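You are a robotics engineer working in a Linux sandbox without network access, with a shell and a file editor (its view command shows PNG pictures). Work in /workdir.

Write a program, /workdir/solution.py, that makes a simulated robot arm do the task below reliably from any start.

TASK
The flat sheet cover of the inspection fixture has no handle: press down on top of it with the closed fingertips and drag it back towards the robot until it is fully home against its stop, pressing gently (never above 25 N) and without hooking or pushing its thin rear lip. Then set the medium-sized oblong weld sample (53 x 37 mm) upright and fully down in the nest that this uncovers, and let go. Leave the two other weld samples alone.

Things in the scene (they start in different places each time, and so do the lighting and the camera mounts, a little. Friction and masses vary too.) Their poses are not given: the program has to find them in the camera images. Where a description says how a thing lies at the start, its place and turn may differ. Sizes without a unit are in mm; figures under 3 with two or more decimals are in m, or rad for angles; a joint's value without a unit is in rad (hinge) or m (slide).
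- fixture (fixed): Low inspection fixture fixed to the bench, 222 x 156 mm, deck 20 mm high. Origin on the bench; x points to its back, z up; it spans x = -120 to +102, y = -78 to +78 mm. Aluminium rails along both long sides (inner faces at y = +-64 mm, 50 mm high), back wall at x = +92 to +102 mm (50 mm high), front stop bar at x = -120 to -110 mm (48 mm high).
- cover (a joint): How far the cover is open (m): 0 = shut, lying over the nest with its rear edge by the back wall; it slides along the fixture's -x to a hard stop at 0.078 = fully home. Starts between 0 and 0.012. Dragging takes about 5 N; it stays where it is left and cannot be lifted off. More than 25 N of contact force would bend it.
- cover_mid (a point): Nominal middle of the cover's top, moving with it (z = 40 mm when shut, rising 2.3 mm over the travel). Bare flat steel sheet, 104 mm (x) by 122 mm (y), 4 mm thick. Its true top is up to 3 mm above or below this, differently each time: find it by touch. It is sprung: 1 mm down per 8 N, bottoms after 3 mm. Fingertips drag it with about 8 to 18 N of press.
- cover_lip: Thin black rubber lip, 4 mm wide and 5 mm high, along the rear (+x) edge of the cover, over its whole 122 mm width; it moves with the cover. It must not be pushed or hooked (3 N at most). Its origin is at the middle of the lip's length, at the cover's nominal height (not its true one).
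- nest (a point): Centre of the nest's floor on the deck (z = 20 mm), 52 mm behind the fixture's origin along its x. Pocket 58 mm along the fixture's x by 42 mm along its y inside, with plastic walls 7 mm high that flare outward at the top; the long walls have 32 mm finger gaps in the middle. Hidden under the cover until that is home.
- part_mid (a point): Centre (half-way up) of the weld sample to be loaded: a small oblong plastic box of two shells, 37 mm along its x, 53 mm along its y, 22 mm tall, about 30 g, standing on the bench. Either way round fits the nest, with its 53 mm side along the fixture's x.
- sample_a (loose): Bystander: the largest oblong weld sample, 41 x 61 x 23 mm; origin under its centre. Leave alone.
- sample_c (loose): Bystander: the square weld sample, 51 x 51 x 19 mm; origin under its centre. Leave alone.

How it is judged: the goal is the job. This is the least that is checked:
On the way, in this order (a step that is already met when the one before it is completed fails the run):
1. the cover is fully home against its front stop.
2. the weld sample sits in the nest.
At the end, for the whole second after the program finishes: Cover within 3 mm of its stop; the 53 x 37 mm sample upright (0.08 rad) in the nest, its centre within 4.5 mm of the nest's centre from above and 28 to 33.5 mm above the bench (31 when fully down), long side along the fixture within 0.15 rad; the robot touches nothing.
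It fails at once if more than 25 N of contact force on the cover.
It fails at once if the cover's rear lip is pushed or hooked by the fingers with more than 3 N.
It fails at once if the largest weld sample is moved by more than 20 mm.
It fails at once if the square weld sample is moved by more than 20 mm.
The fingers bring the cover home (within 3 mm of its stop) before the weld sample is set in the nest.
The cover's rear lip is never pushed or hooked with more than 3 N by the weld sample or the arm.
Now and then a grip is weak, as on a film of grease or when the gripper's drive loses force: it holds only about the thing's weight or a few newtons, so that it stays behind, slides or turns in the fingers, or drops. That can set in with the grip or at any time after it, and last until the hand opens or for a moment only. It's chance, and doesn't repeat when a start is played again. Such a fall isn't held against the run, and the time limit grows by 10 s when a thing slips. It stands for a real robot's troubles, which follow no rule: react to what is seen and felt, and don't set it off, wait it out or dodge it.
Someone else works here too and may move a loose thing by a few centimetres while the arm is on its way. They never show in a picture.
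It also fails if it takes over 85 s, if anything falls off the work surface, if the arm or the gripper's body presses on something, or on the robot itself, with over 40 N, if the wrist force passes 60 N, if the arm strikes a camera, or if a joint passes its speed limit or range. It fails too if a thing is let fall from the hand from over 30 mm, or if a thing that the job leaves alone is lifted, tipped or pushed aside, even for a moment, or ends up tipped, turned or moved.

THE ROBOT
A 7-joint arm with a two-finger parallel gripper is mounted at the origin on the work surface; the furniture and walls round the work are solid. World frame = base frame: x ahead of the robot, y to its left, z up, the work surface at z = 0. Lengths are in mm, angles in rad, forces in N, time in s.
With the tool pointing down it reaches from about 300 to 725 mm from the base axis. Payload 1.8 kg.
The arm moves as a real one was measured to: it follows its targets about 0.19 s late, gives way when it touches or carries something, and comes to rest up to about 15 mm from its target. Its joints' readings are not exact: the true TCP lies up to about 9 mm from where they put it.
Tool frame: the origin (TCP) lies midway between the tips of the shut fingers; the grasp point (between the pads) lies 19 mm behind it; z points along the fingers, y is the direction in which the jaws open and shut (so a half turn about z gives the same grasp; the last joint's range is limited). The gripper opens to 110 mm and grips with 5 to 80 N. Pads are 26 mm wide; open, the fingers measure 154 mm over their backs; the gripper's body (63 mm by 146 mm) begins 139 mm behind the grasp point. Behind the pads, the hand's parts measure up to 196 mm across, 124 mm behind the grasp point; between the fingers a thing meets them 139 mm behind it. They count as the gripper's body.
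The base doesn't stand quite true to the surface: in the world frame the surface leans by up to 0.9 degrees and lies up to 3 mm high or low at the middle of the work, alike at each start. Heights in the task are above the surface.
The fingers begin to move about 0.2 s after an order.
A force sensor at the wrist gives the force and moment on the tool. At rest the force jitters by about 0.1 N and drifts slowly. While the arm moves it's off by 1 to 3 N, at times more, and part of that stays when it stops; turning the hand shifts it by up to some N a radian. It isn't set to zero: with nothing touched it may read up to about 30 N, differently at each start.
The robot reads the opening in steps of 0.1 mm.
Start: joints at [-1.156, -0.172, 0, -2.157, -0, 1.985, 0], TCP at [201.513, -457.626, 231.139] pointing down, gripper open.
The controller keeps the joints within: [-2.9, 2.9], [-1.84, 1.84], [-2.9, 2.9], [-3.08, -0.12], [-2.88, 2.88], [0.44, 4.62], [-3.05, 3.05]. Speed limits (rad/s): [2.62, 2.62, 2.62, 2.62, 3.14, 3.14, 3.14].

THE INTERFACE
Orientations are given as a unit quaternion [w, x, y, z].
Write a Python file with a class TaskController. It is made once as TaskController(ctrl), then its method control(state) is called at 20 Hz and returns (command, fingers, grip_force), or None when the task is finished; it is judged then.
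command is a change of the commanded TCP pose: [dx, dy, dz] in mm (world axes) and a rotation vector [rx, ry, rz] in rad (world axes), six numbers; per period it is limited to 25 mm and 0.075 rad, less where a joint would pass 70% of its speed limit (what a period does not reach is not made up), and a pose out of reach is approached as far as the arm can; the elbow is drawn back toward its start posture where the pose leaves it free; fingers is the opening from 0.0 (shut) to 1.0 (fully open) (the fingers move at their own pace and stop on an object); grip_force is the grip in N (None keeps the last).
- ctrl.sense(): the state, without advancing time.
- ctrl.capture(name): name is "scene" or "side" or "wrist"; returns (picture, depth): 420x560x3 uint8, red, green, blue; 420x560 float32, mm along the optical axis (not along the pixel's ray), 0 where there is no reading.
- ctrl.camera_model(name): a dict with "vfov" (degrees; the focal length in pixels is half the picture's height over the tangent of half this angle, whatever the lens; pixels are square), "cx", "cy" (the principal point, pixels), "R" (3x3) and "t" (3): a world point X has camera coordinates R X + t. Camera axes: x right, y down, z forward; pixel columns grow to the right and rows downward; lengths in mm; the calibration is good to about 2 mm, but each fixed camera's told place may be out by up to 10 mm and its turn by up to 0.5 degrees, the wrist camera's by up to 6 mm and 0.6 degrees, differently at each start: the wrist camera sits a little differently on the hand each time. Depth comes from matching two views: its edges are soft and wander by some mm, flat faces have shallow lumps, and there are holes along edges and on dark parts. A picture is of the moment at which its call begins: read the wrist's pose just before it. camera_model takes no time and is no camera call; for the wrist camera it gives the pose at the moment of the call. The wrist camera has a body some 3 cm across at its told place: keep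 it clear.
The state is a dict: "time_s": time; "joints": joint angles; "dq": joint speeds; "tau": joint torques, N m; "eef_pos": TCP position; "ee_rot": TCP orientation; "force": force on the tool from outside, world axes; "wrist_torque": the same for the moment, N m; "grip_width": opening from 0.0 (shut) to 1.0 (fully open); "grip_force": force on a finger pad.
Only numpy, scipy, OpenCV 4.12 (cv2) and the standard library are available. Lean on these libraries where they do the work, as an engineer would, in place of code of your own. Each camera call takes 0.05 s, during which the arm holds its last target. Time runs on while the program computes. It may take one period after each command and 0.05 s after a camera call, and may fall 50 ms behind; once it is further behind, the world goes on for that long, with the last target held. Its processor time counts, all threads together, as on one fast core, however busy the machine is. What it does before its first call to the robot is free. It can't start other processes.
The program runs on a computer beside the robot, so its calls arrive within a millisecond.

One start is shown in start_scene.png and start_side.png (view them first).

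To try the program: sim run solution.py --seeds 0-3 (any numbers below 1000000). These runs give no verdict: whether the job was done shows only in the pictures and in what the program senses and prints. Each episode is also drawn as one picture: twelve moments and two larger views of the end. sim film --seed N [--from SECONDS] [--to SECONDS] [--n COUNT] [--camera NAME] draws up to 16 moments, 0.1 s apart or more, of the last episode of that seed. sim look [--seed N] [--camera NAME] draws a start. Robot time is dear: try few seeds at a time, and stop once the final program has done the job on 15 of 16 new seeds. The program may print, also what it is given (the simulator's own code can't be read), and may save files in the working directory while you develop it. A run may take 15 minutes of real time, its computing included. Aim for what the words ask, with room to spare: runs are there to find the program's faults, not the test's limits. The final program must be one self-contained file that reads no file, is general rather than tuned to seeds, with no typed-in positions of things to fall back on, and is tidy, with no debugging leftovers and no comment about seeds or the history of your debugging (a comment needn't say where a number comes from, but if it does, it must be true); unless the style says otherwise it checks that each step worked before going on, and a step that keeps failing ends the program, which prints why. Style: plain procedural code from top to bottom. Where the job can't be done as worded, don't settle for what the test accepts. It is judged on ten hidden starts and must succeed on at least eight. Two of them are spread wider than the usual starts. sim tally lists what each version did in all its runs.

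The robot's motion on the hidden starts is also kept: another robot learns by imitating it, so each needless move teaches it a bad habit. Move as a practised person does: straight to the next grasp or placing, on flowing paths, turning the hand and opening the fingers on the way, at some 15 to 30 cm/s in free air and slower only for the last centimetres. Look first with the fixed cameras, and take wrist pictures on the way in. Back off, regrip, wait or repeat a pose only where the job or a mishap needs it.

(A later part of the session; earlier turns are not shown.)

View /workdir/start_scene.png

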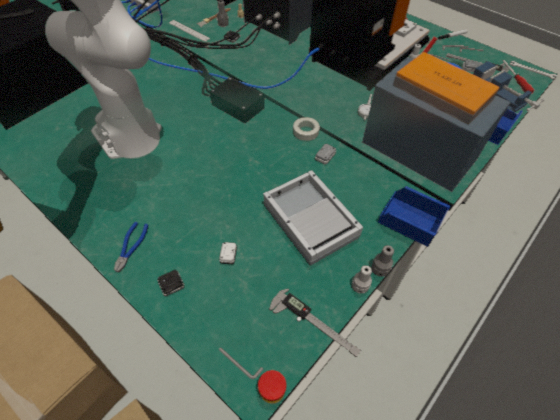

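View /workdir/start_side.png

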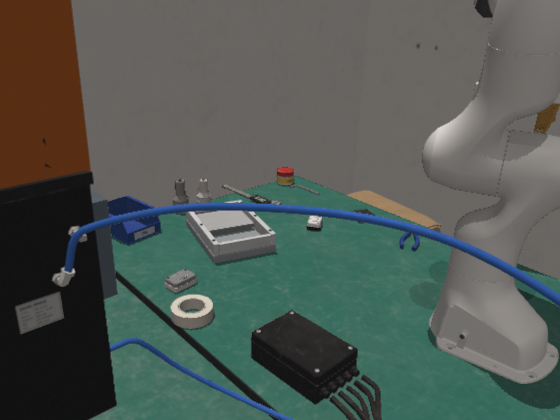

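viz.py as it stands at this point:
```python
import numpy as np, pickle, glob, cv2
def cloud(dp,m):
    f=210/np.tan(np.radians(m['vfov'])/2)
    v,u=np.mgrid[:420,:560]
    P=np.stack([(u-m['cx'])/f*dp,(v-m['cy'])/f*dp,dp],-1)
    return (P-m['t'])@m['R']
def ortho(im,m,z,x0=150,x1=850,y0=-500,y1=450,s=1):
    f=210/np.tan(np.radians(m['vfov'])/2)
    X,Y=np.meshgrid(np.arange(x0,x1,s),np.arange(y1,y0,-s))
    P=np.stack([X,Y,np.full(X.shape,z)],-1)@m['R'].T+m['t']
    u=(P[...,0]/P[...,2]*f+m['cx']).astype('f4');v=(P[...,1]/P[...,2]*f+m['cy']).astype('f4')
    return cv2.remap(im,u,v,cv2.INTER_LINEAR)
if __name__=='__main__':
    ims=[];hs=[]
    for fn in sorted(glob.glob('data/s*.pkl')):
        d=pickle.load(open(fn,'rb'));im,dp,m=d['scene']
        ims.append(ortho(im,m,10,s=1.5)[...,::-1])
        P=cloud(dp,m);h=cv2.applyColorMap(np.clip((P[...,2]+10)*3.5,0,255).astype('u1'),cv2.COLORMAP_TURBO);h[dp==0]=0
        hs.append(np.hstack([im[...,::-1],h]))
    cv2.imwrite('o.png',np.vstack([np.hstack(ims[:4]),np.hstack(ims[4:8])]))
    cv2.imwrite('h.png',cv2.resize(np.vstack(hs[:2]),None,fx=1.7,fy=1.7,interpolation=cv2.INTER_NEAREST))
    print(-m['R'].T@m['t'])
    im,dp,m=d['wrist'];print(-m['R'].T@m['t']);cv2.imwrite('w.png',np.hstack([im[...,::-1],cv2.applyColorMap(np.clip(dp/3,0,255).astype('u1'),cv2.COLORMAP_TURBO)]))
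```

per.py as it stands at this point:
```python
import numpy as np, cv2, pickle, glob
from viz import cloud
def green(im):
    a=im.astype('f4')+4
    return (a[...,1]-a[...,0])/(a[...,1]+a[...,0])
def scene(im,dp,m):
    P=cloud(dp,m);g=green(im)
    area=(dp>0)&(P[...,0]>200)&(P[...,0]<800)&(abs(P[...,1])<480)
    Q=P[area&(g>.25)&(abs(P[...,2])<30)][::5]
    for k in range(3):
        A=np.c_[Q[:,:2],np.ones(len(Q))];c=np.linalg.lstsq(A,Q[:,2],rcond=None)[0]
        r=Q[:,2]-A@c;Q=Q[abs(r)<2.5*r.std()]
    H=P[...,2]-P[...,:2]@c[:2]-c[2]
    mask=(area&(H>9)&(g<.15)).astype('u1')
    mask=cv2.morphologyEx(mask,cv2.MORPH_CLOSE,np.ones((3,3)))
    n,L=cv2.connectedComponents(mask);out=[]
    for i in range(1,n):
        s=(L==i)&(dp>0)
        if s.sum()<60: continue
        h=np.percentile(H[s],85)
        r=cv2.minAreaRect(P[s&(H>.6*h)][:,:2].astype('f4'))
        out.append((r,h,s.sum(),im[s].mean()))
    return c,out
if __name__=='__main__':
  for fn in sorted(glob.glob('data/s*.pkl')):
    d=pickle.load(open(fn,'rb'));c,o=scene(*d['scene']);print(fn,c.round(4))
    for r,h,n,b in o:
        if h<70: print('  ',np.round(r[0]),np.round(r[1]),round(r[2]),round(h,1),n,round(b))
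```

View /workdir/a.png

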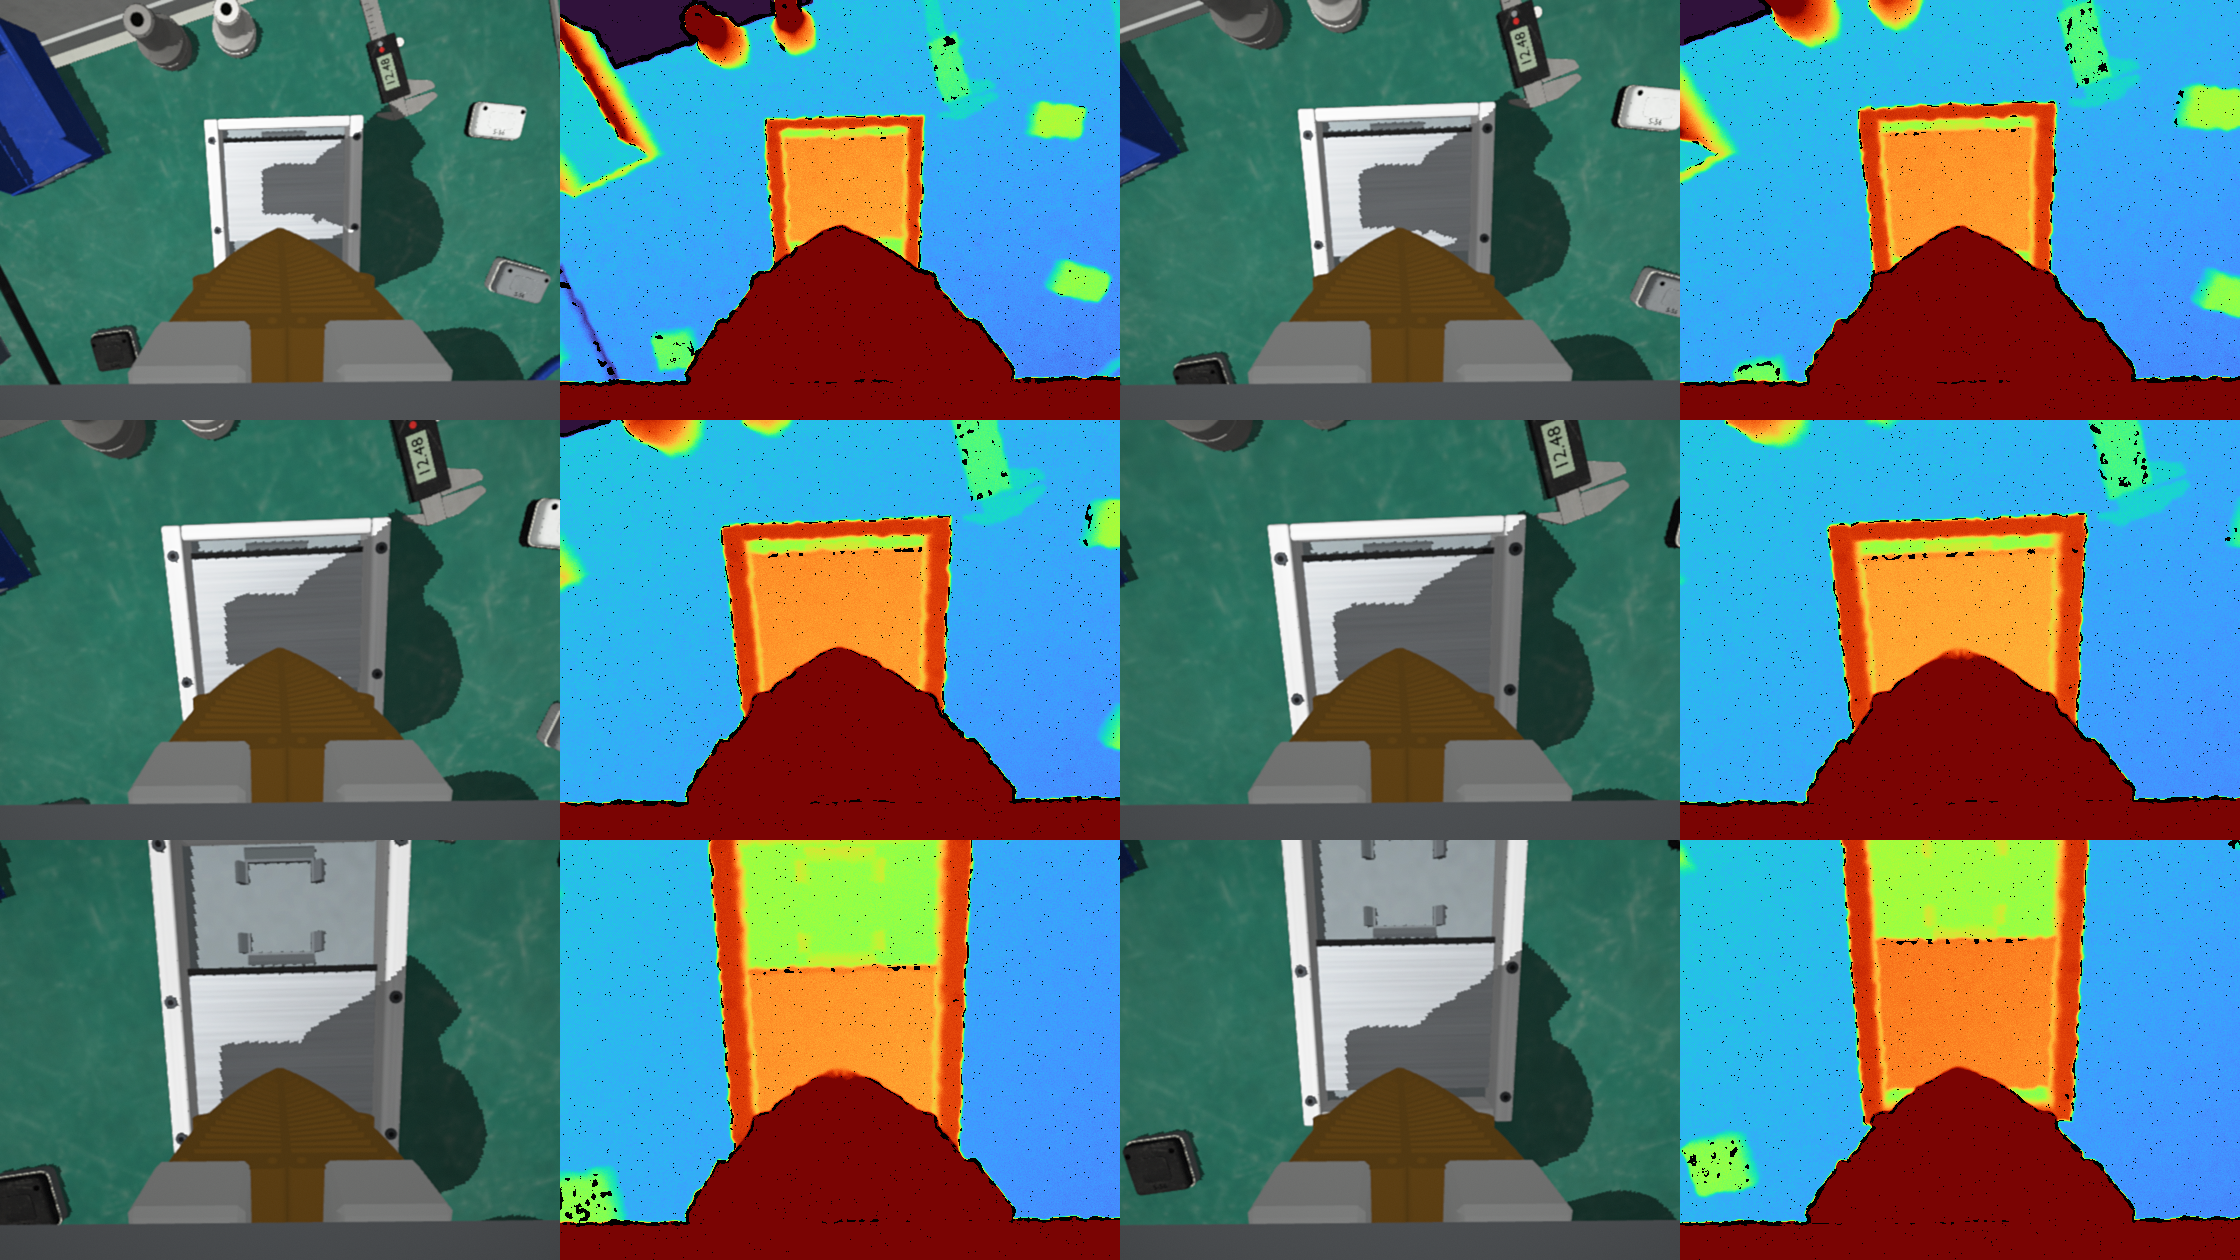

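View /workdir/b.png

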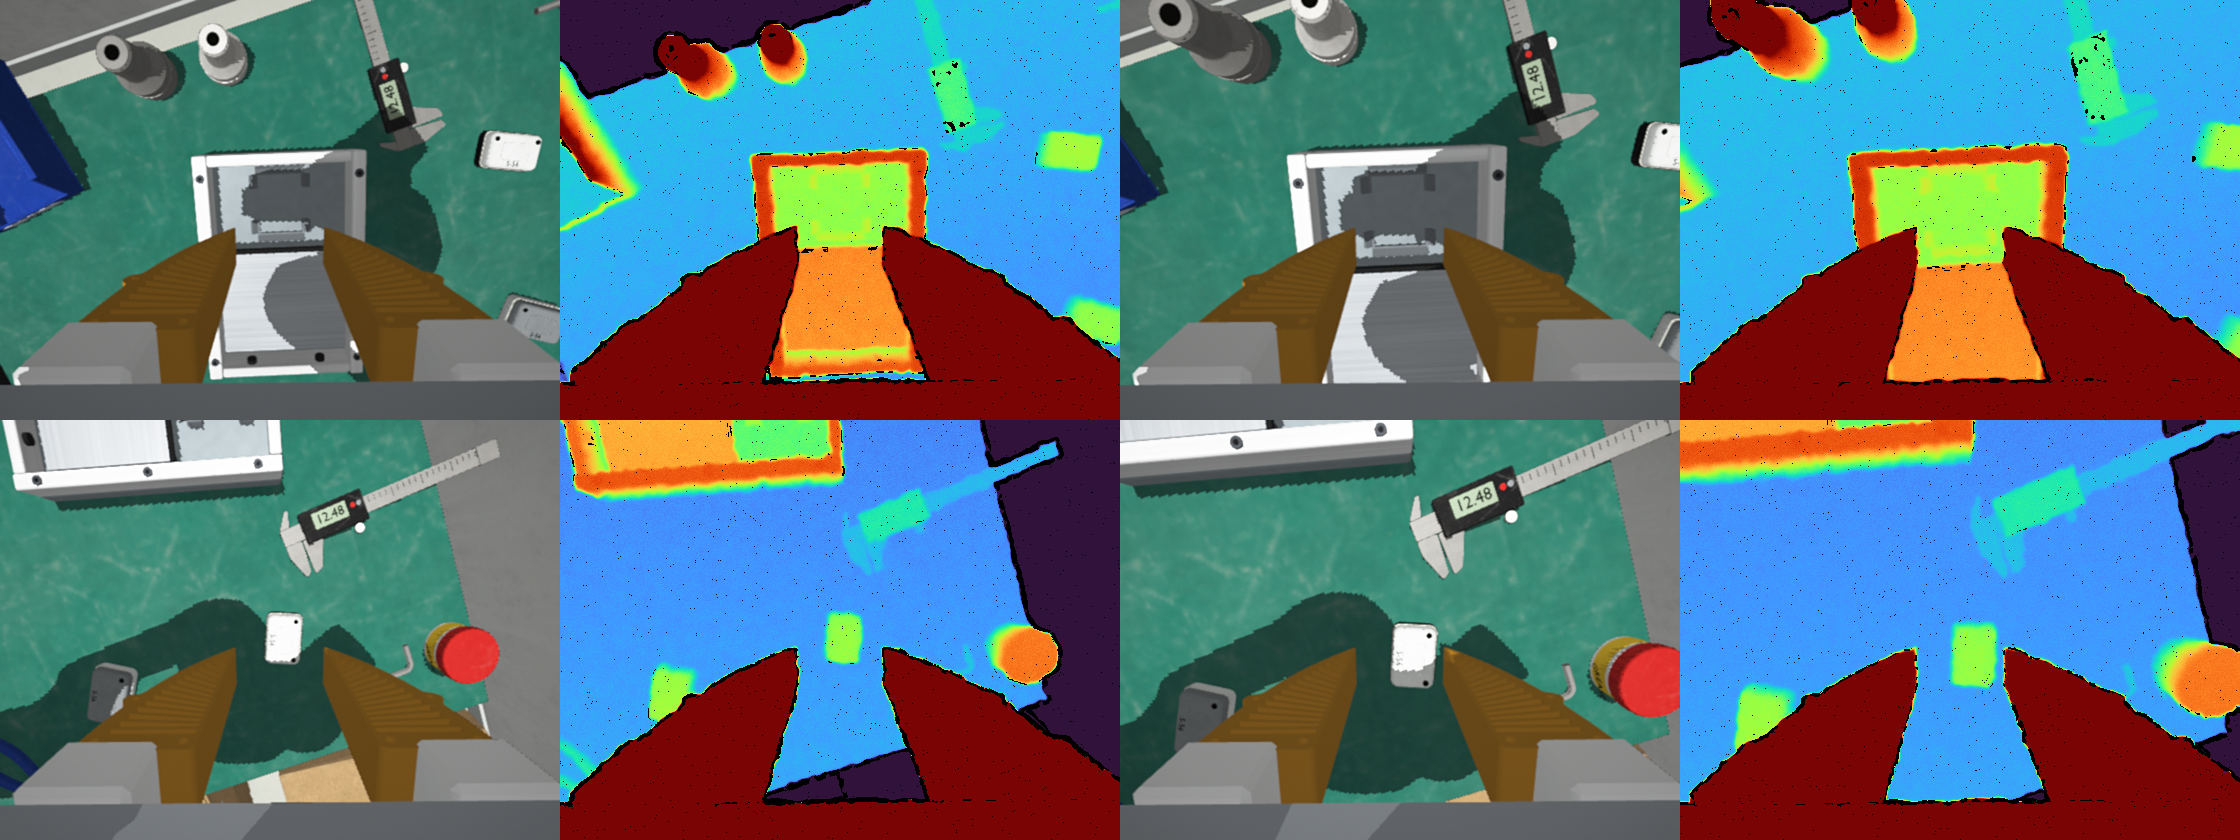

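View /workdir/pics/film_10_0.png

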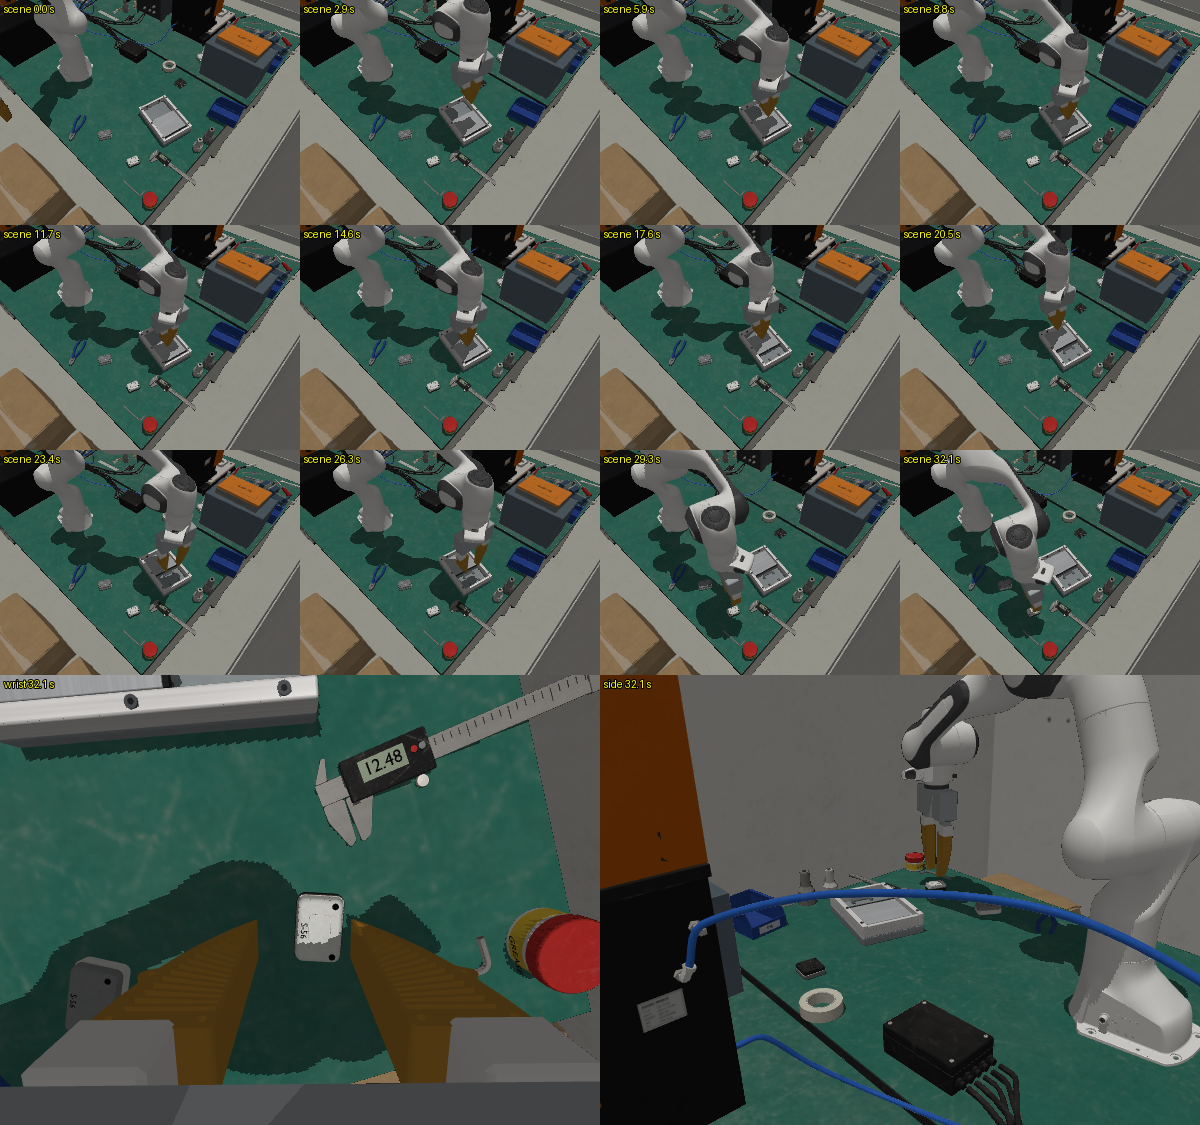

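```bash
cd /workdir; cat > v3.py <<'E'
import numpy as np,pickle,cv2,sys,glob
from viz import cloud
from scipy.spatial.transform import Rotation as Ro
from scipy.optimize import least_squares
np.set_printoptions(precision=2,suppress=True,linewidth=200)
log,sh=pickle.load(open('data/e5767.pkl','rb'))
t=np.array([l[0]['time_s'] for l in log]);X=np.array([l[0]['eef_pos'] for l in log]);U=np.array([l[1] for l in log])
for i in np.where((t>3.55)&(t<4.7))[0]: print(round(t[i],2),U[i,2].round(1),X[i,2].round(1),log[i][0]['dq'],log[i][0]['tau'])
def sim(p,ax,i0,i1):
    d,w,z,F=p;x=X[i0,ax];v=0;out=[];h=.002;tt=t[i0]
    for i in range(i0,i1):
        while tt<t[i]-1e-9:
            u=np.interp(tt-d,t,U[:,ax]);a=w*w*(u-x)-2*z*w*v;v+=a*h;v-=np.clip(v,-w*w*F*h,w*w*F*h);x+=v*h;tt+=h
        out.append(x)
    return np.array(out)-X[i0:i1,ax]
for ax,a,b in((2,3.5,7),(2,22.6,26.5),(1,25.7,28.5),(0,20.5,22.5),(1,0,3.5)):
    i0,i1=np.searchsorted(t,[a,b]);r=least_squares(sim,[.08,12,.8,2],args=(ax,i0,i1),diff_step=1e-2);print(ax,r.x,r.fun.std())
# tool-frame view of the hand
def tool(im,dp,m,st):
    R=Ro.from_quat(np.roll(st['ee_rot'],-1)).as_matrix();return (cloud(dp,m)-st['eef_pos'])@R
n,im,dp,m,st=sh[8];T=tool(im,dp,m,st)
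R=Ro.from_quat(np.roll(st['ee_rot'],-1)).as_matrix();print((-m['R'].T@m['t']-st['eef_pos'])@R,m['R']@R)
for z in range(-130,10,8):
    s=(dp>0)&(abs(T[...,2]-z)<2)&(T[...,1]>0)&(abs(T[...,0])<40)
    if s.sum()>5: print(z,s.sum(),np.percentile(T[s][:,0],[2,50,98]),np.percentile(T[s][:,1],[2,98]))
cv2.imwrite('a.png',cv2.resize(np.vstack([np.hstack([sh[k][1][150:290,170:390,::-1] for k in (9,11)]),np.hstack([sh[6][1][:140,170:390,::-1],sh[1][1][190:330,170:390,::-1]])]),None,fx=4,fy=4,interpolation=cv2.INTER_CUBIC))
n,im,dp,m,st=sh[0];P=cloud(dp,m)[dp>0]
G=np.zeros((750,600),'f4');ix=((P[:,0]+100)/2).astype(int);iy=((900-P[:,1])/2).astype(int);k=(ix>=0)&(ix<600)&(iy>=0)&(iy<750)
np.maximum.at(G,(iy[k],ix[k]),P[k,2]);G=cv2.dilate(G,np.ones((3,3)));G=cv2.applyColorMap(np.clip(G*.7,0,255).astype('u1'),cv2.COLORMAP_TURBO);G[::50]=128;G[:,::50]=128
cv2.imwrite('b.png',G)
E
python3 v3.py
```

View /workdir/a.png

View /workdir/b.png

```text
3.6 168.8 167.0 [ 0.12 -0.   -0.12  0.01  0.   -0.   -0.  ] [  0.39 -38.4    1.76  25.09   1.36   1.74  -0.09]
3.7 165.6 166.8 [ 0.1   0.   -0.11  0.01 -0.    0.   -0.  ] [  0.31 -38.6    1.79  25.09   1.45   1.75  -0.11]
3.75 160.6 166.8 [ 0.08  0.   -0.08  0.    0.    0.   -0.  ] [  0.37 -38.48   1.62  24.95   1.48   1.78  -0.1 ]
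3.8 154.4 166.6 [ 0.09  0.   -0.09 -0.   -0.   -0.    0.  ] [  0.39 -37.94   1.53  24.46   1.5    1.85  -0.11]
3.85 147.4 166.4 [ 0.1  0.  -0.1  0.   0.   0.  -0. ] [  0.41 -37.03   1.48  23.57   1.51   1.97  -0.11]
3.9 140.0 165.8 [ 0.1   0.02 -0.11  0.    0.   -0.   -0.  ] [  0.39 -36.2    1.42  22.65   1.52   2.2   -0.11]
3.95 132.6 164.2 [ 0.11  0.06 -0.11 -0.01 -0.   -0.   -0.  ] [  0.37 -35.67   1.36  21.95   1.46   2.56  -0.11]
4.0 125.6 161.4 [ 0.11  0.08 -0.11 -0.03  0.    0.   -0.  ] [  0.36 -35.59   1.34  21.69   1.41   3.07  -0.1 ]
4.05 119.4 157.1 [ 0.11  0.11 -0.12 -0.08 -0.    0.11 -0.  ] [  0.36 -35.75   1.34  21.67   1.35   3.24  -0.09]
4.1 114.4 151.5 [ 0.11  0.14 -0.12 -0.13 -0.    0.22  0.  ] [  0.34 -36.26   1.38  21.84   1.27   3.19  -0.08]
4.15 111.2 144.7 [ 0.11  0.16 -0.12 -0.15 -0.    0.28  0.  ] [  0.34 -37.14   1.45  22.23   1.21   3.16  -0.07]
4.2 110.0 137.2 [ 0.1   0.18 -0.12 -0.15  0.    0.3   0.  ] [  0.36 -38.32   1.55  22.75   1.16   3.18  -0.06]
4.25 110.0 129.6 [ 0.1   0.18 -0.11 -0.13  0.    0.28  0.  ] [  0.38 -39.62   1.68  23.32   1.14   3.23  -0.07]
4.3 110.0 122.4 [ 0.1   0.17 -0.11 -0.11 -0.    0.23 -0.  ] [  0.4  -40.97   1.8   23.89   1.15   3.27  -0.07]
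4.35 110.0 116.4 [ 0.09  0.14 -0.1  -0.07  0.    0.16  0.  ] [  0.43 -42.01   1.89  24.28   1.2    3.32  -0.09]
4.4 110.0 112.0 [ 0.09  0.1  -0.1  -0.03 -0.    0.09 -0.  ] [  0.46 -42.45   1.93  24.28   1.27   3.35  -0.1 ]
4.45 110.0 109.3 [ 0.08  0.06 -0.09 -0.   -0.    0.04 -0.  ] [  0.48 -42.33   1.92  24.01   1.33   3.34  -0.1 ]
4.5 110.0 108.1 [ 0.08  0.01 -0.09  0.    0.    0.02  0.  ] [  0.5  -41.84   1.86  23.76   1.4    3.27  -0.11]
4.55 110.0 107.8 [ 0.07 -0.   -0.08  0.    0.    0.01 -0.  ] [  0.47 -41.53   1.76  23.62   1.46   3.25  -0.12]
4.6 110.0 107.8 [ 0.07  0.   -0.07  0.   -0.    0.01  0.  ] [  0.43 -41.52   1.61  23.52   1.53   3.15  -0.12]
4.65 110.0 107.7 [ 0.08  0.   -0.07 -0.   -0.    0.01 -0.  ] [  0.4  -41.59   1.55  23.57   1.58   3.18  -0.13]
2 [0.08 7.19 0.46 3.99] 0.36189338811585214
2 [-0.38  3.56 -0.11 34.17] 0.4810947134928624
1 [0.04 8.27 0.63 1.91] 0.40955200041846873
0 [ 0.04  6.64  0.75 -2.82] 1.108158485813813
1 [0.11 6.74 0.39 1.73] 0.8283158170257132
[  70.74   -1.57 -222.71] [[ 0.    1.    0.  ]
 [-0.98  0.   -0.21]
 [-0.21 -0.    0.98]]
-130 983 [-5.11 11.8  13.08] [38.07 73.06]
-122 777 [-10.    10.09  11.75] [32.41 75.49]
-114 816 [-13.3    9.64  10.91] [32.16 71.67]
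-106 726 [-11.96   9.82  10.96] [31.77 72.64]
-98 514 [-11.17   9.87  11.06] [31.92 76.38]
-90 473 [-13.95   9.74  11.1 ] [31.99 70.57]
-82 384 [-17.62   9.65  11.  ] [32.08 72.25]
-74 271 [-18.61   9.33  10.74] [32.08 65.98]
-66 283 [-16.4    9.25  10.66] [32.07 62.42]
-58 218 [-17.32   9.04  10.79] [31.57 68.71]
-50 158 [-18.83   8.68  10.29] [31.63 65.52]
-42 143 [-16.72   8.43  10.34] [31.74 64.48]
-34 120 [-16.33   8.09  10.06] [31.83 59.29]
-26 103 [-34.81   7.95   9.73] [31.3  52.43]
-18 86 [-14.88   8.63  10.22] [31.23 48.82]
-10 36 [-20.56   6.58   9.84] [31.34 57.12]
-2 20 [-20.5    1.21   8.38] [32.52 66.3 ]
6 8 [-20.91  -3.37   5.96] [33.34 34.59]
```

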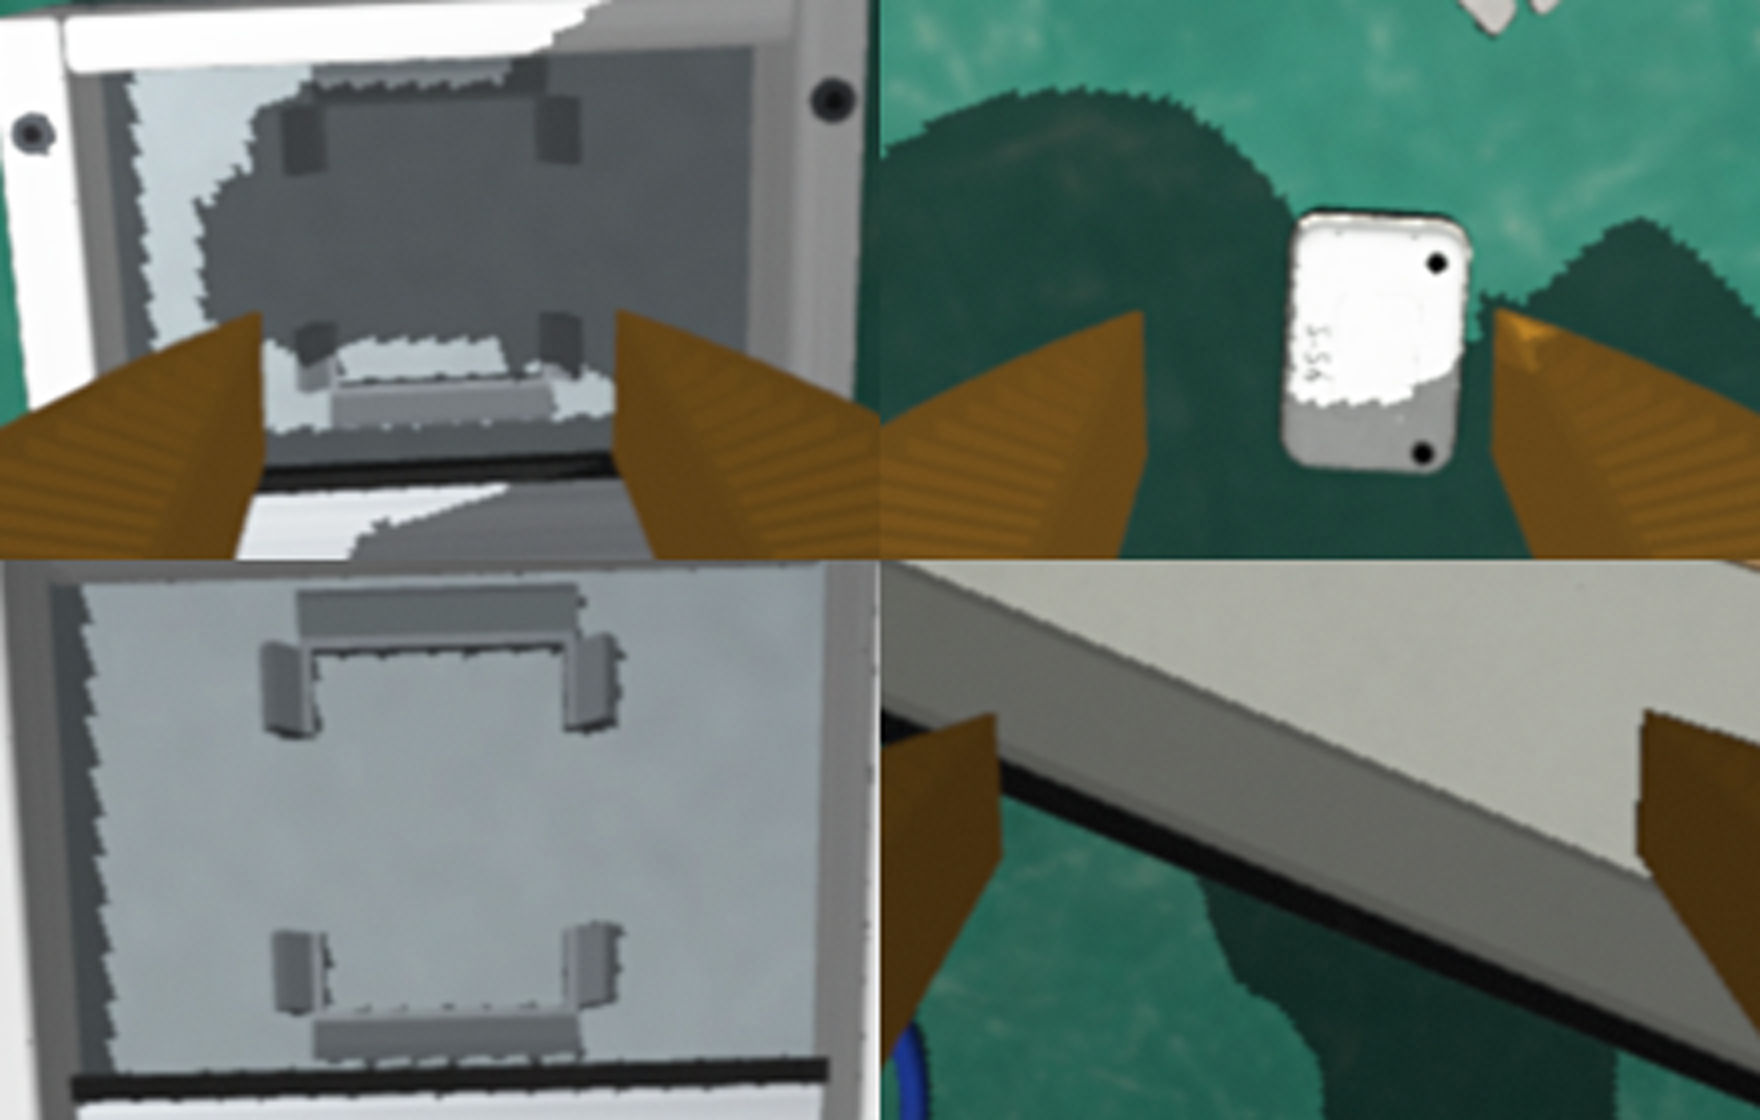

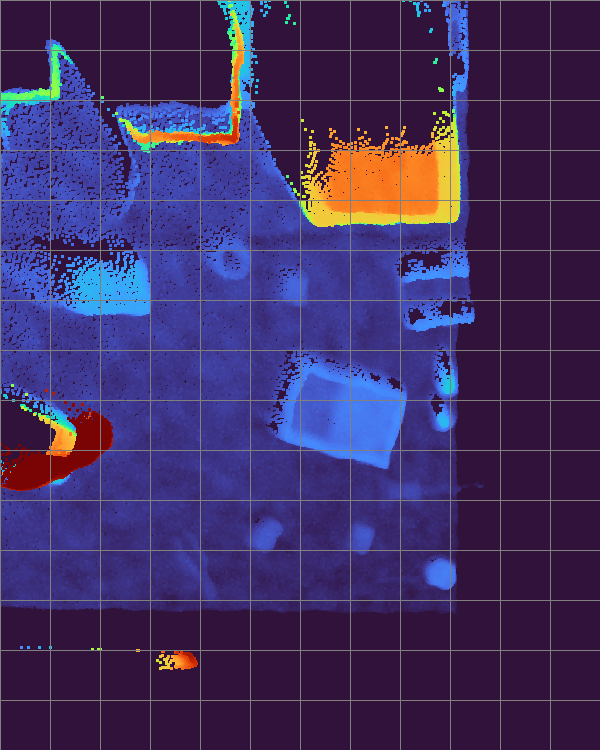

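```bash
cd /workdir; cat > p2.py <<'E'
import numpy as np,pickle,cv2,glob,time
from types import SimpleNamespace as NS
from viz import cloud
from per import scene
from scipy.spatial.transform import Rotation as Ro
from scipy.optimize import least_squares
np.set_printoptions(precision=2,suppress=True,linewidth=200)
def tips(im,dp,m,st):
    f=210/np.tan(np.radians(m['vfov'])/2);R=Ro.from_quat(np.roll(st['ee_rot'],-1)).as_matrix()
    w=st['grip_width']*110;out=[]
    for sg in(-1,1):
        X=m['R']@(st['eef_pos']+R@[13,sg*w/2,0])+m['t'];u,v=(X[:2]/X[2]*f+[m['cx'],m['cy']]).astype(int)
        c=cv2.resize(im[v-25:v+35,u-25:u+25],None,fx=4,fy=4,interpolation=cv2.INTER_CUBIC).astype('f4')
        o=c[...,0]-c[...,2];fin=o>.6*c[...,0]+3;lev=np.median(o[fin]);k=(o>.5*lev)&(o>.25*c[...,0])
        n,L,S,_=cv2.connectedComponentsWithStats(k.astype('u1'));k=L==1+S[1:,4].argmax()
        yy,xx=np.nonzero(k);top=yy.min();rows=range(top+12,top+60)
        e=np.median([(sg*xx[yy==r]).min()*sg for r in rows])
        out.append([(e+.5)/4-.5+u-25,(top+.5)/4-.5+v-25])
    out=np.array(out);Z=f*w/(out[1,0]-out[0,0]);c=out.mean(0)
    X=np.r_[(c-[m['cx'],m['cy']])/f,1]*Z
    T=((cloud(dp,m)-st['eef_pos'])@R)
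    s=(dp>0)&(dp<230)&(abs(T[...,2]+70)<30)&(abs(abs(T[...,1])-w/2-15)<8)
    return out.ravel(),((X-m['t'])@m['R']-st['eef_pos'])@R,np.median(T[s][:,0]),np.median(dp[400:415,200:360])
def greenmask(im):
    a=cv2.GaussianBlur(im.astype('f4'),(3,3),.6);c=a[...,1]-a[...,0];r=c/(a[...,1]+a[...,0]+8)
    return (r>.3)|((r>.08)&(c>.5*cv2.dilate(c,np.ones((5,5))))&(cv2.dilate(r,np.ones((5,5)))>.2))
def view(im,dp,m):
    P=cloud(dp,m);g=greenmask(im);Q=P[g&(dp>0)&(abs(P[...,2])<30)&(abs(P[...,1])<450)][::7]
    for k in range(3):
        A=np.c_[Q[:,:2],np.ones(len(Q))];c=np.linalg.lstsq(A,Q[:,2],rcond=None)[0];r=Q[:,2]-A@c;Q=Q[abs(r)<2.5*r.std()]
    H=P[...,2]-P[...,:2]@c[:2]-c[2]
    hand=cv2.dilate(((dp>0)&((H>62)|(im[...,0]>2.*im[...,2]+10))).astype('u1'),np.ones((9,9)))>0
    v,u=np.nonzero((g[:,1:]!=g[:,:-1])&~hand[:,1:]);v2,u2=np.nonzero((g[1:]!=g[:-1])&~hand[1:])
    return NS(P=P,H=H,g=g,pl=c,m=m,f=210/np.tan(np.radians(m['vfov'])/2),E=np.r_[np.c_[u+.5,v],np.c_[u2,v2+.5]],im=im,dp=dp)
def pix(V,pose,L):
    c,s=np.cos(pose[2]),np.sin(pose[2]);L=np.asarray(L,float);xy=L[...,:2]@np.array([[c,s],[-s,c]])+pose[:2]
    X=np.concatenate([xy-L[...,2:]*V.pl[:2],(xy@V.pl[:2]+V.pl[2]+L[...,2])[...,None]],-1)@V.m['R'].T+V.m['t']
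    return X[...,:2]/X[...,2:]*V.f+[V.m['cx'],V.m['cy']]
def dist(V,pose,box,E):
    h=cv2.convexHull(pix(V,pose,box).astype('f4'),returnPoints=False)[:,0];h=pix(V,pose,box)[h]
    d=np.roll(h,-1,0)-h;n=np.c_[d[:,1],-d[:,0]]/np.hypot(*d.T)[:,None]
    return (E@n.T-(h*n).sum(1)).max(1)
def B(x0,x1,w,h,z0=0): return np.array([[x,y,z] for x in(x0,x1) for y in(-w/2,w/2) for z in(z0,h)])
FB=B(-120,102,156,50)
def fit(V,pose,box,gates):
    for g in gates:
        E=V.E[abs(dist(V,pose,box,V.E))<g]
        r=least_squares(lambda p:dist(V,p,box,E),pose,loss='cauchy',f_scale=g/4,x_scale=[1,1,.01],max_nfev=10);pose=r.x
    return pose,len(E),r.fun.mean(),r.fun.std()
if __name__=='__main__':
  for fn in sorted(glob.glob('data/s*.pkl')):
    d=pickle.load(open(fn,'rb'));print(*tips(*d['wrist'],d['state']))
  for fn in sorted(glob.glob('data/s*.pkl')):
    d=pickle.load(open(fn,'rb'));V=view(*d['scene']);print(fn)
    for r,h,n,b in scene(*d['scene'])[1]:
        yaw=np.radians(r[2]+(90 if r[1][0]<r[1][1] else 0));yaw=(yaw+np.pi/2)%np.pi-np.pi/2
        if n>3000 and h<60: print('  fix',np.r_[r[0],yaw],*fit(V,np.r_[r[0][0]+9,r[0][1],yaw],FB,(8,4,2)))
        elif 15<h<30 and max(r[1])<75 and min(r[1])>28:
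            p=fit(V,np.r_[r[0],yaw],B(-28,28,42,h),(5,3))[0];E=V.E[abs(dist(V,p,B(-28,28,42,h),V.E))<4]
            q=least_squares(lambda p:dist(V,p[:3],B(-p[3]/2,p[3]/2,p[4],22),E),np.r_[p,56,42],loss='cauchy',x_scale=[1,1,.03,1,1]);print('  ',round(b),q.x,q.fun.std().round(2))
  T=[]
  for fn in ('data/e5767.pkl','data/e1695.pkl'):
    log,sh=pickle.load(open(fn,'rb'));V=view(*sh[0][1:4])
    r=[q for q in scene(*sh[0][1:4])[1] if q[2]>3000 and q[1]<60][0][0];yaw=np.radians(r[2]+(90 if r[1][0]<r[1][1] else 0));yaw=(yaw+np.pi/2)%np.pi-np.pi/2
    p=fit(V,np.r_[r[0][0]+9,r[0][1],yaw],FB,(8,4,2))[0];print(p);print(*tips(*sh[1][1:]));print(*tips(*sh[9][1:]))
    for n,im,dp,m,st in sh[2:10]:
        t=time.process_time();V=view(im,dp,m);t1=time.process_time();p,*z=fit(V,p,FB,(20,6,2));t2=time.process_time()
        X,Y=np.meshgrid(np.arange(-40,110,.25),np.arange(-85,85,.25))
        def orth(h):
            uv=pix(V,p,np.stack([X,Y,0*X+h],-1)).astype('f4');return cv2.remap(im,uv[...,0],uv[...,1],cv2.INTER_LINEAR),cv2.remap(V.H.astype('f4'),uv[...,0],uv[...,1],cv2.INTER_NEAREST)
        o,H=orth(46);pr=np.median(o[140:540].max(-1),0);k=np.where(pr<pr.min()+12)[0];lip=X[0,k].mean()
        print(st['eef_pos'],p,np.array(z),V.pl*[100,100,1],'z0 %.1f lip %.1f'%(p[:2]@V.pl[:2]+V.pl[2],lip),'cover %.1f rail %.1f'%(np.median(H[140:540,max(0,k[0]-80):max(1,k[0]-20)]),np.median(H[50:62,300:500])),'%.3f %.3f'%(t1-t,t2-t1))
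        if len(T)%8 in(4,6,7):
            o=orth(22)[0];cv2.rectangle(o,(4*63,4*64),(4*121,4*106),(255,0,0))
        T.append(o[...,::-1])
  cv2.imwrite('a.png',np.vstack([np.hstack([T[i+k] for k in(4,6,7)]) for i in(0,8)]))
E
python3 p2.py
```

View /workdir/a.png

```text
[191.12 225.62 352.38 226.12] [11.32 -3.96 -3.78] 10.857101126329445 59.615932
[199.62 227.12 359.12 228.88] [ 9.24  1.28 -1.67] 8.338244050090896 62.86261
[196.12 223.12 358.88 223.38] [13.6  -0.06 -5.41] 13.334539076590259 56.371544
[198.62 228.12 360.12 227.38] [10.18  1.22 -4.37] 9.435215185002281 61.222725
[197.88 225.12 362.12 224.62] [13.06  1.59 -7.62] 12.464917171398813 57.357746
[199.62 214.62 360.38 216.12] [18.17  1.67 -1.57] 17.768388418671126 51.574062
[198.38 219.12 357.62 219.12] [15.13  0.32 -0.03] 14.332011736996199 55.241875
[194.62 223.88 357.12 223.62] [13.19 -1.15 -5.17] 12.713330630820845 56.814354
data/s00_868.pkl
   130 [530.8  302.5    1.55  56.7   38.03] 0.24
  fix [557.26  68.66   0.25] [569.45  67.34   0.25] 382 -0.4838907213823487 0.2818025028448246
   181 [571.84 -97.82  -0.02  48.72  34.36] 0.29
   52 [ 610.43 -214.01    0.05   44.35   46.99] 0.24
data/s01_870.pkl
   124 [517.21 344.98   1.38  60.82  37.86] 0.39
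  fix [422.51 -29.87  -0.22] [436.96 -36.07  -0.23] 382 0.0799824921092875 0.3131889744205694
   53 [ 447.54 -188.76   -1.35   48.14   44.3 ] 0.34
   175 [ 571.31 -159.17   -1.36   51.27   34.2 ] 1.24
data/s02_872.pkl
   165 [542.35 306.89  -1.49  48.98  33.54] 0.3
  fix [550.89 123.53   0.04] [564.9  119.05   0.05] 388 -0.14526609795777784 0.29563255402719746
   51 [ 415.2  -181.06    0.51   45.22   45.05] 0.29
   126 [ 593.63 -212.     -1.29   57.67   38.45] 0.3
data/s03_869.pkl
   62 [490.76 317.22   1.42  44.26  43.86] 0.35
  fix [582.35  74.47  -0.29] [594.28  66.66  -0.28] 424 0.14547604471547954 0.5874518937701922
   130 [ 432.21 -172.88    0.98   59.27   37.85] 0.33
   89 [707.33 -87.57   0.05  65.35  33.57] 1.68
   176 [ 622.   -178.06    1.17   52.65   33.98] 0.38
data/s04_915.pkl
   138 [451.51 333.75  -0.95  57.22  42.2 ] 0.99
  fix [435.62 127.91  -0.06] [449.85 123.19  -0.07] 362 -0.08636580005433 0.23525816820669992
   56 [ 495.65 -205.84    0.07   44.07   47.24] 0.26
   190 [ 565.09 -275.14    0.54   50.46   34.11] 0.31
data/s05_912.pkl
   58 [475.04 326.13  -1.03  41.26  49.87] 0.39
  fix [609.27  89.84  -0.12] [621.9   84.58  -0.11] 410 -0.2789986194777966 0.28466036792337607
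   137 [ 446.05 -212.69    1.1    60.68   37.6 ] 0.37
   184 [ 564.87 -280.83   -0.18   49.51   37.66] 0.35
data/s06_909.pkl
   127 [518.51 349.02   1.39  57.89  37.51] 0.28
  fix [491.65  70.44  -0.25] [505.2   61.27  -0.23] 376 -0.09523010859395604 0.2878358429062761
   173 [ 450.2  -100.61    0.46   49.51   33.67] 0.29
   61 [ 584.81 -247.23   -0.36   44.36   50.58] 0.31
data/s07_918.pkl
   172 [377.57 224.44  -1.17  48.93  34.32] 1.67
  fix [548.62 122.97  -0.16] [561.8  117.17  -0.16] 390 -0.45531953163785605 0.3072033434248593
   63 [ 424.67 -200.5     1.3    50.08   42.48] 0.34
   135 [ 557.02 -241.57    1.36   59.72   37.27] 0.3
[594.28  66.66  -0.28]
[198.62 228.12 360.12 227.38] [10.17  1.21 -4.38] 9.44019254020821 61.221634
[234.38 227.88 323.62 227.12] [10.63  0.96 -5.41] 9.51732835799299 61.216682
[614.63  64.91 167.  ] [603.3   59.8   -0.27] [482.    -0.44   0.45] [ 1.45  0.07 -1.07] z0 7.7 lip 81.0 cover 39.1 rail 50.1 0.033 0.024
[609.61  62.61 106.52] [602.26  60.5   -0.26] [560.    -0.66   0.87] [ 1.4   0.2  -0.55] z0 8.0 lip 81.2 cover 39.2 rail 50.2 0.051 0.029
[609.31  62.56  69.31] [601.52  61.27  -0.26] [620.    -0.73   1.13] [ 1.34  0.34 -0.16] z0 8.1 lip 81.4 cover 39.2 rail 50.2 0.047 0.035
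[609.97  62.91  42.38] [600.75  61.73  -0.26] [505.    -0.     0.34] [1.25 0.44 0.06] z0 7.8 lip 81.5 cover 37.5 rail 50.4 0.030 0.015
[538.01  85.95  44.16] [601.94  63.72  -0.26] [360.    -0.23   0.79] [1.07 0.72 1.26] z0 8.1 lip 96.5 cover 20.6 rail 50.3 0.048 0.025
[520.95  92.74  64.07] [601.39  63.58  -0.26] [518.    -1.06   1.26] [1.29 0.63 0.82] z0 9.0 lip 90.6 cover 20.2 rail 49.9 0.038 0.025
[643.88  53.1  129.26] [602.43  59.85  -0.27] [513.    -0.43   0.7 ] [ 1.27  0.16 -0.16] z0 7.6 lip 11.4 cover 41.5 rail 50.1 0.024 0.017
[640.11  53.16  71.14] [601.31  61.02  -0.27] [445.    -0.56   1.06] [ 1.28  0.27 -0.1 ] z0 7.8 lip 13.5 cover 41.6 rail 50.3 0.043 0.033
[569.45  67.34   0.25]
[191.12 225.62 352.38 226.12] [11.33 -3.97 -3.78] 10.831941539095341 59.661743
[227.12 226.12 315.62 225.88] [11.12 -4.23 -3.36] 10.80968888265454 59.672054
[587.96  76.43 167.8 ] [567.76  67.32   0.26] [421.    -0.73   1.1 ] [ 1.02 -0.63  3.88] z0 9.2 lip 85.5 cover 38.6 rail 50.1 0.039 0.022
[584.68  74.63 107.12] [567.21  69.43   0.26] [372.    -0.03   0.39] [ 0.97 -0.46  3.85] z0 9.0 lip 85.6 cover 38.6 rail 49.9 0.044 0.029
[584.88  72.42  69.51] [566.75  70.79   0.26] [419.    -0.01   0.32] [ 0.93 -0.31  3.86] z0 8.9 lip 85.8 cover 38.6 rail 50.1 0.043 0.026
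[585.67  72.8   42.11] [566.16  71.74   0.26] [471.    -0.01   0.33] [ 0.86 -0.2   3.83] z0 8.6 lip 85.9 cover 36.9 rail 49.9 0.039 0.020
[514.47  55.54  43.6 ] [558.03  68.27   0.26] [257.    -0.28   1.12] [ 0.57 -0.04  5.04] z0 8.2 lip 107.6 cover 27.4 rail 49.8 0.040 0.025
[495.16  51.18  63.69] [567.96  69.78   0.26] [295.    -0.26   0.96] [ 0.81 -0.16  4.51] z0 9.0 lip 95.4 cover 20.4 rail 49.9 0.033 0.025
[620.39  78.57 129.09] [567.33  66.09   0.25] [288.    -0.24   0.85] [ 0.99 -0.45  3.73] z0 9.0 lip 16.9 cover 41.0 rail 49.9 0.045 0.033
[616.43  78.84  71.19] [566.16  70.15   0.26] [325.    -0.06   0.5 ] [ 0.92 -0.34  3.84] z0 8.8 lip 17.6 cover 41.0 rail 50.3 0.041 0.027
```

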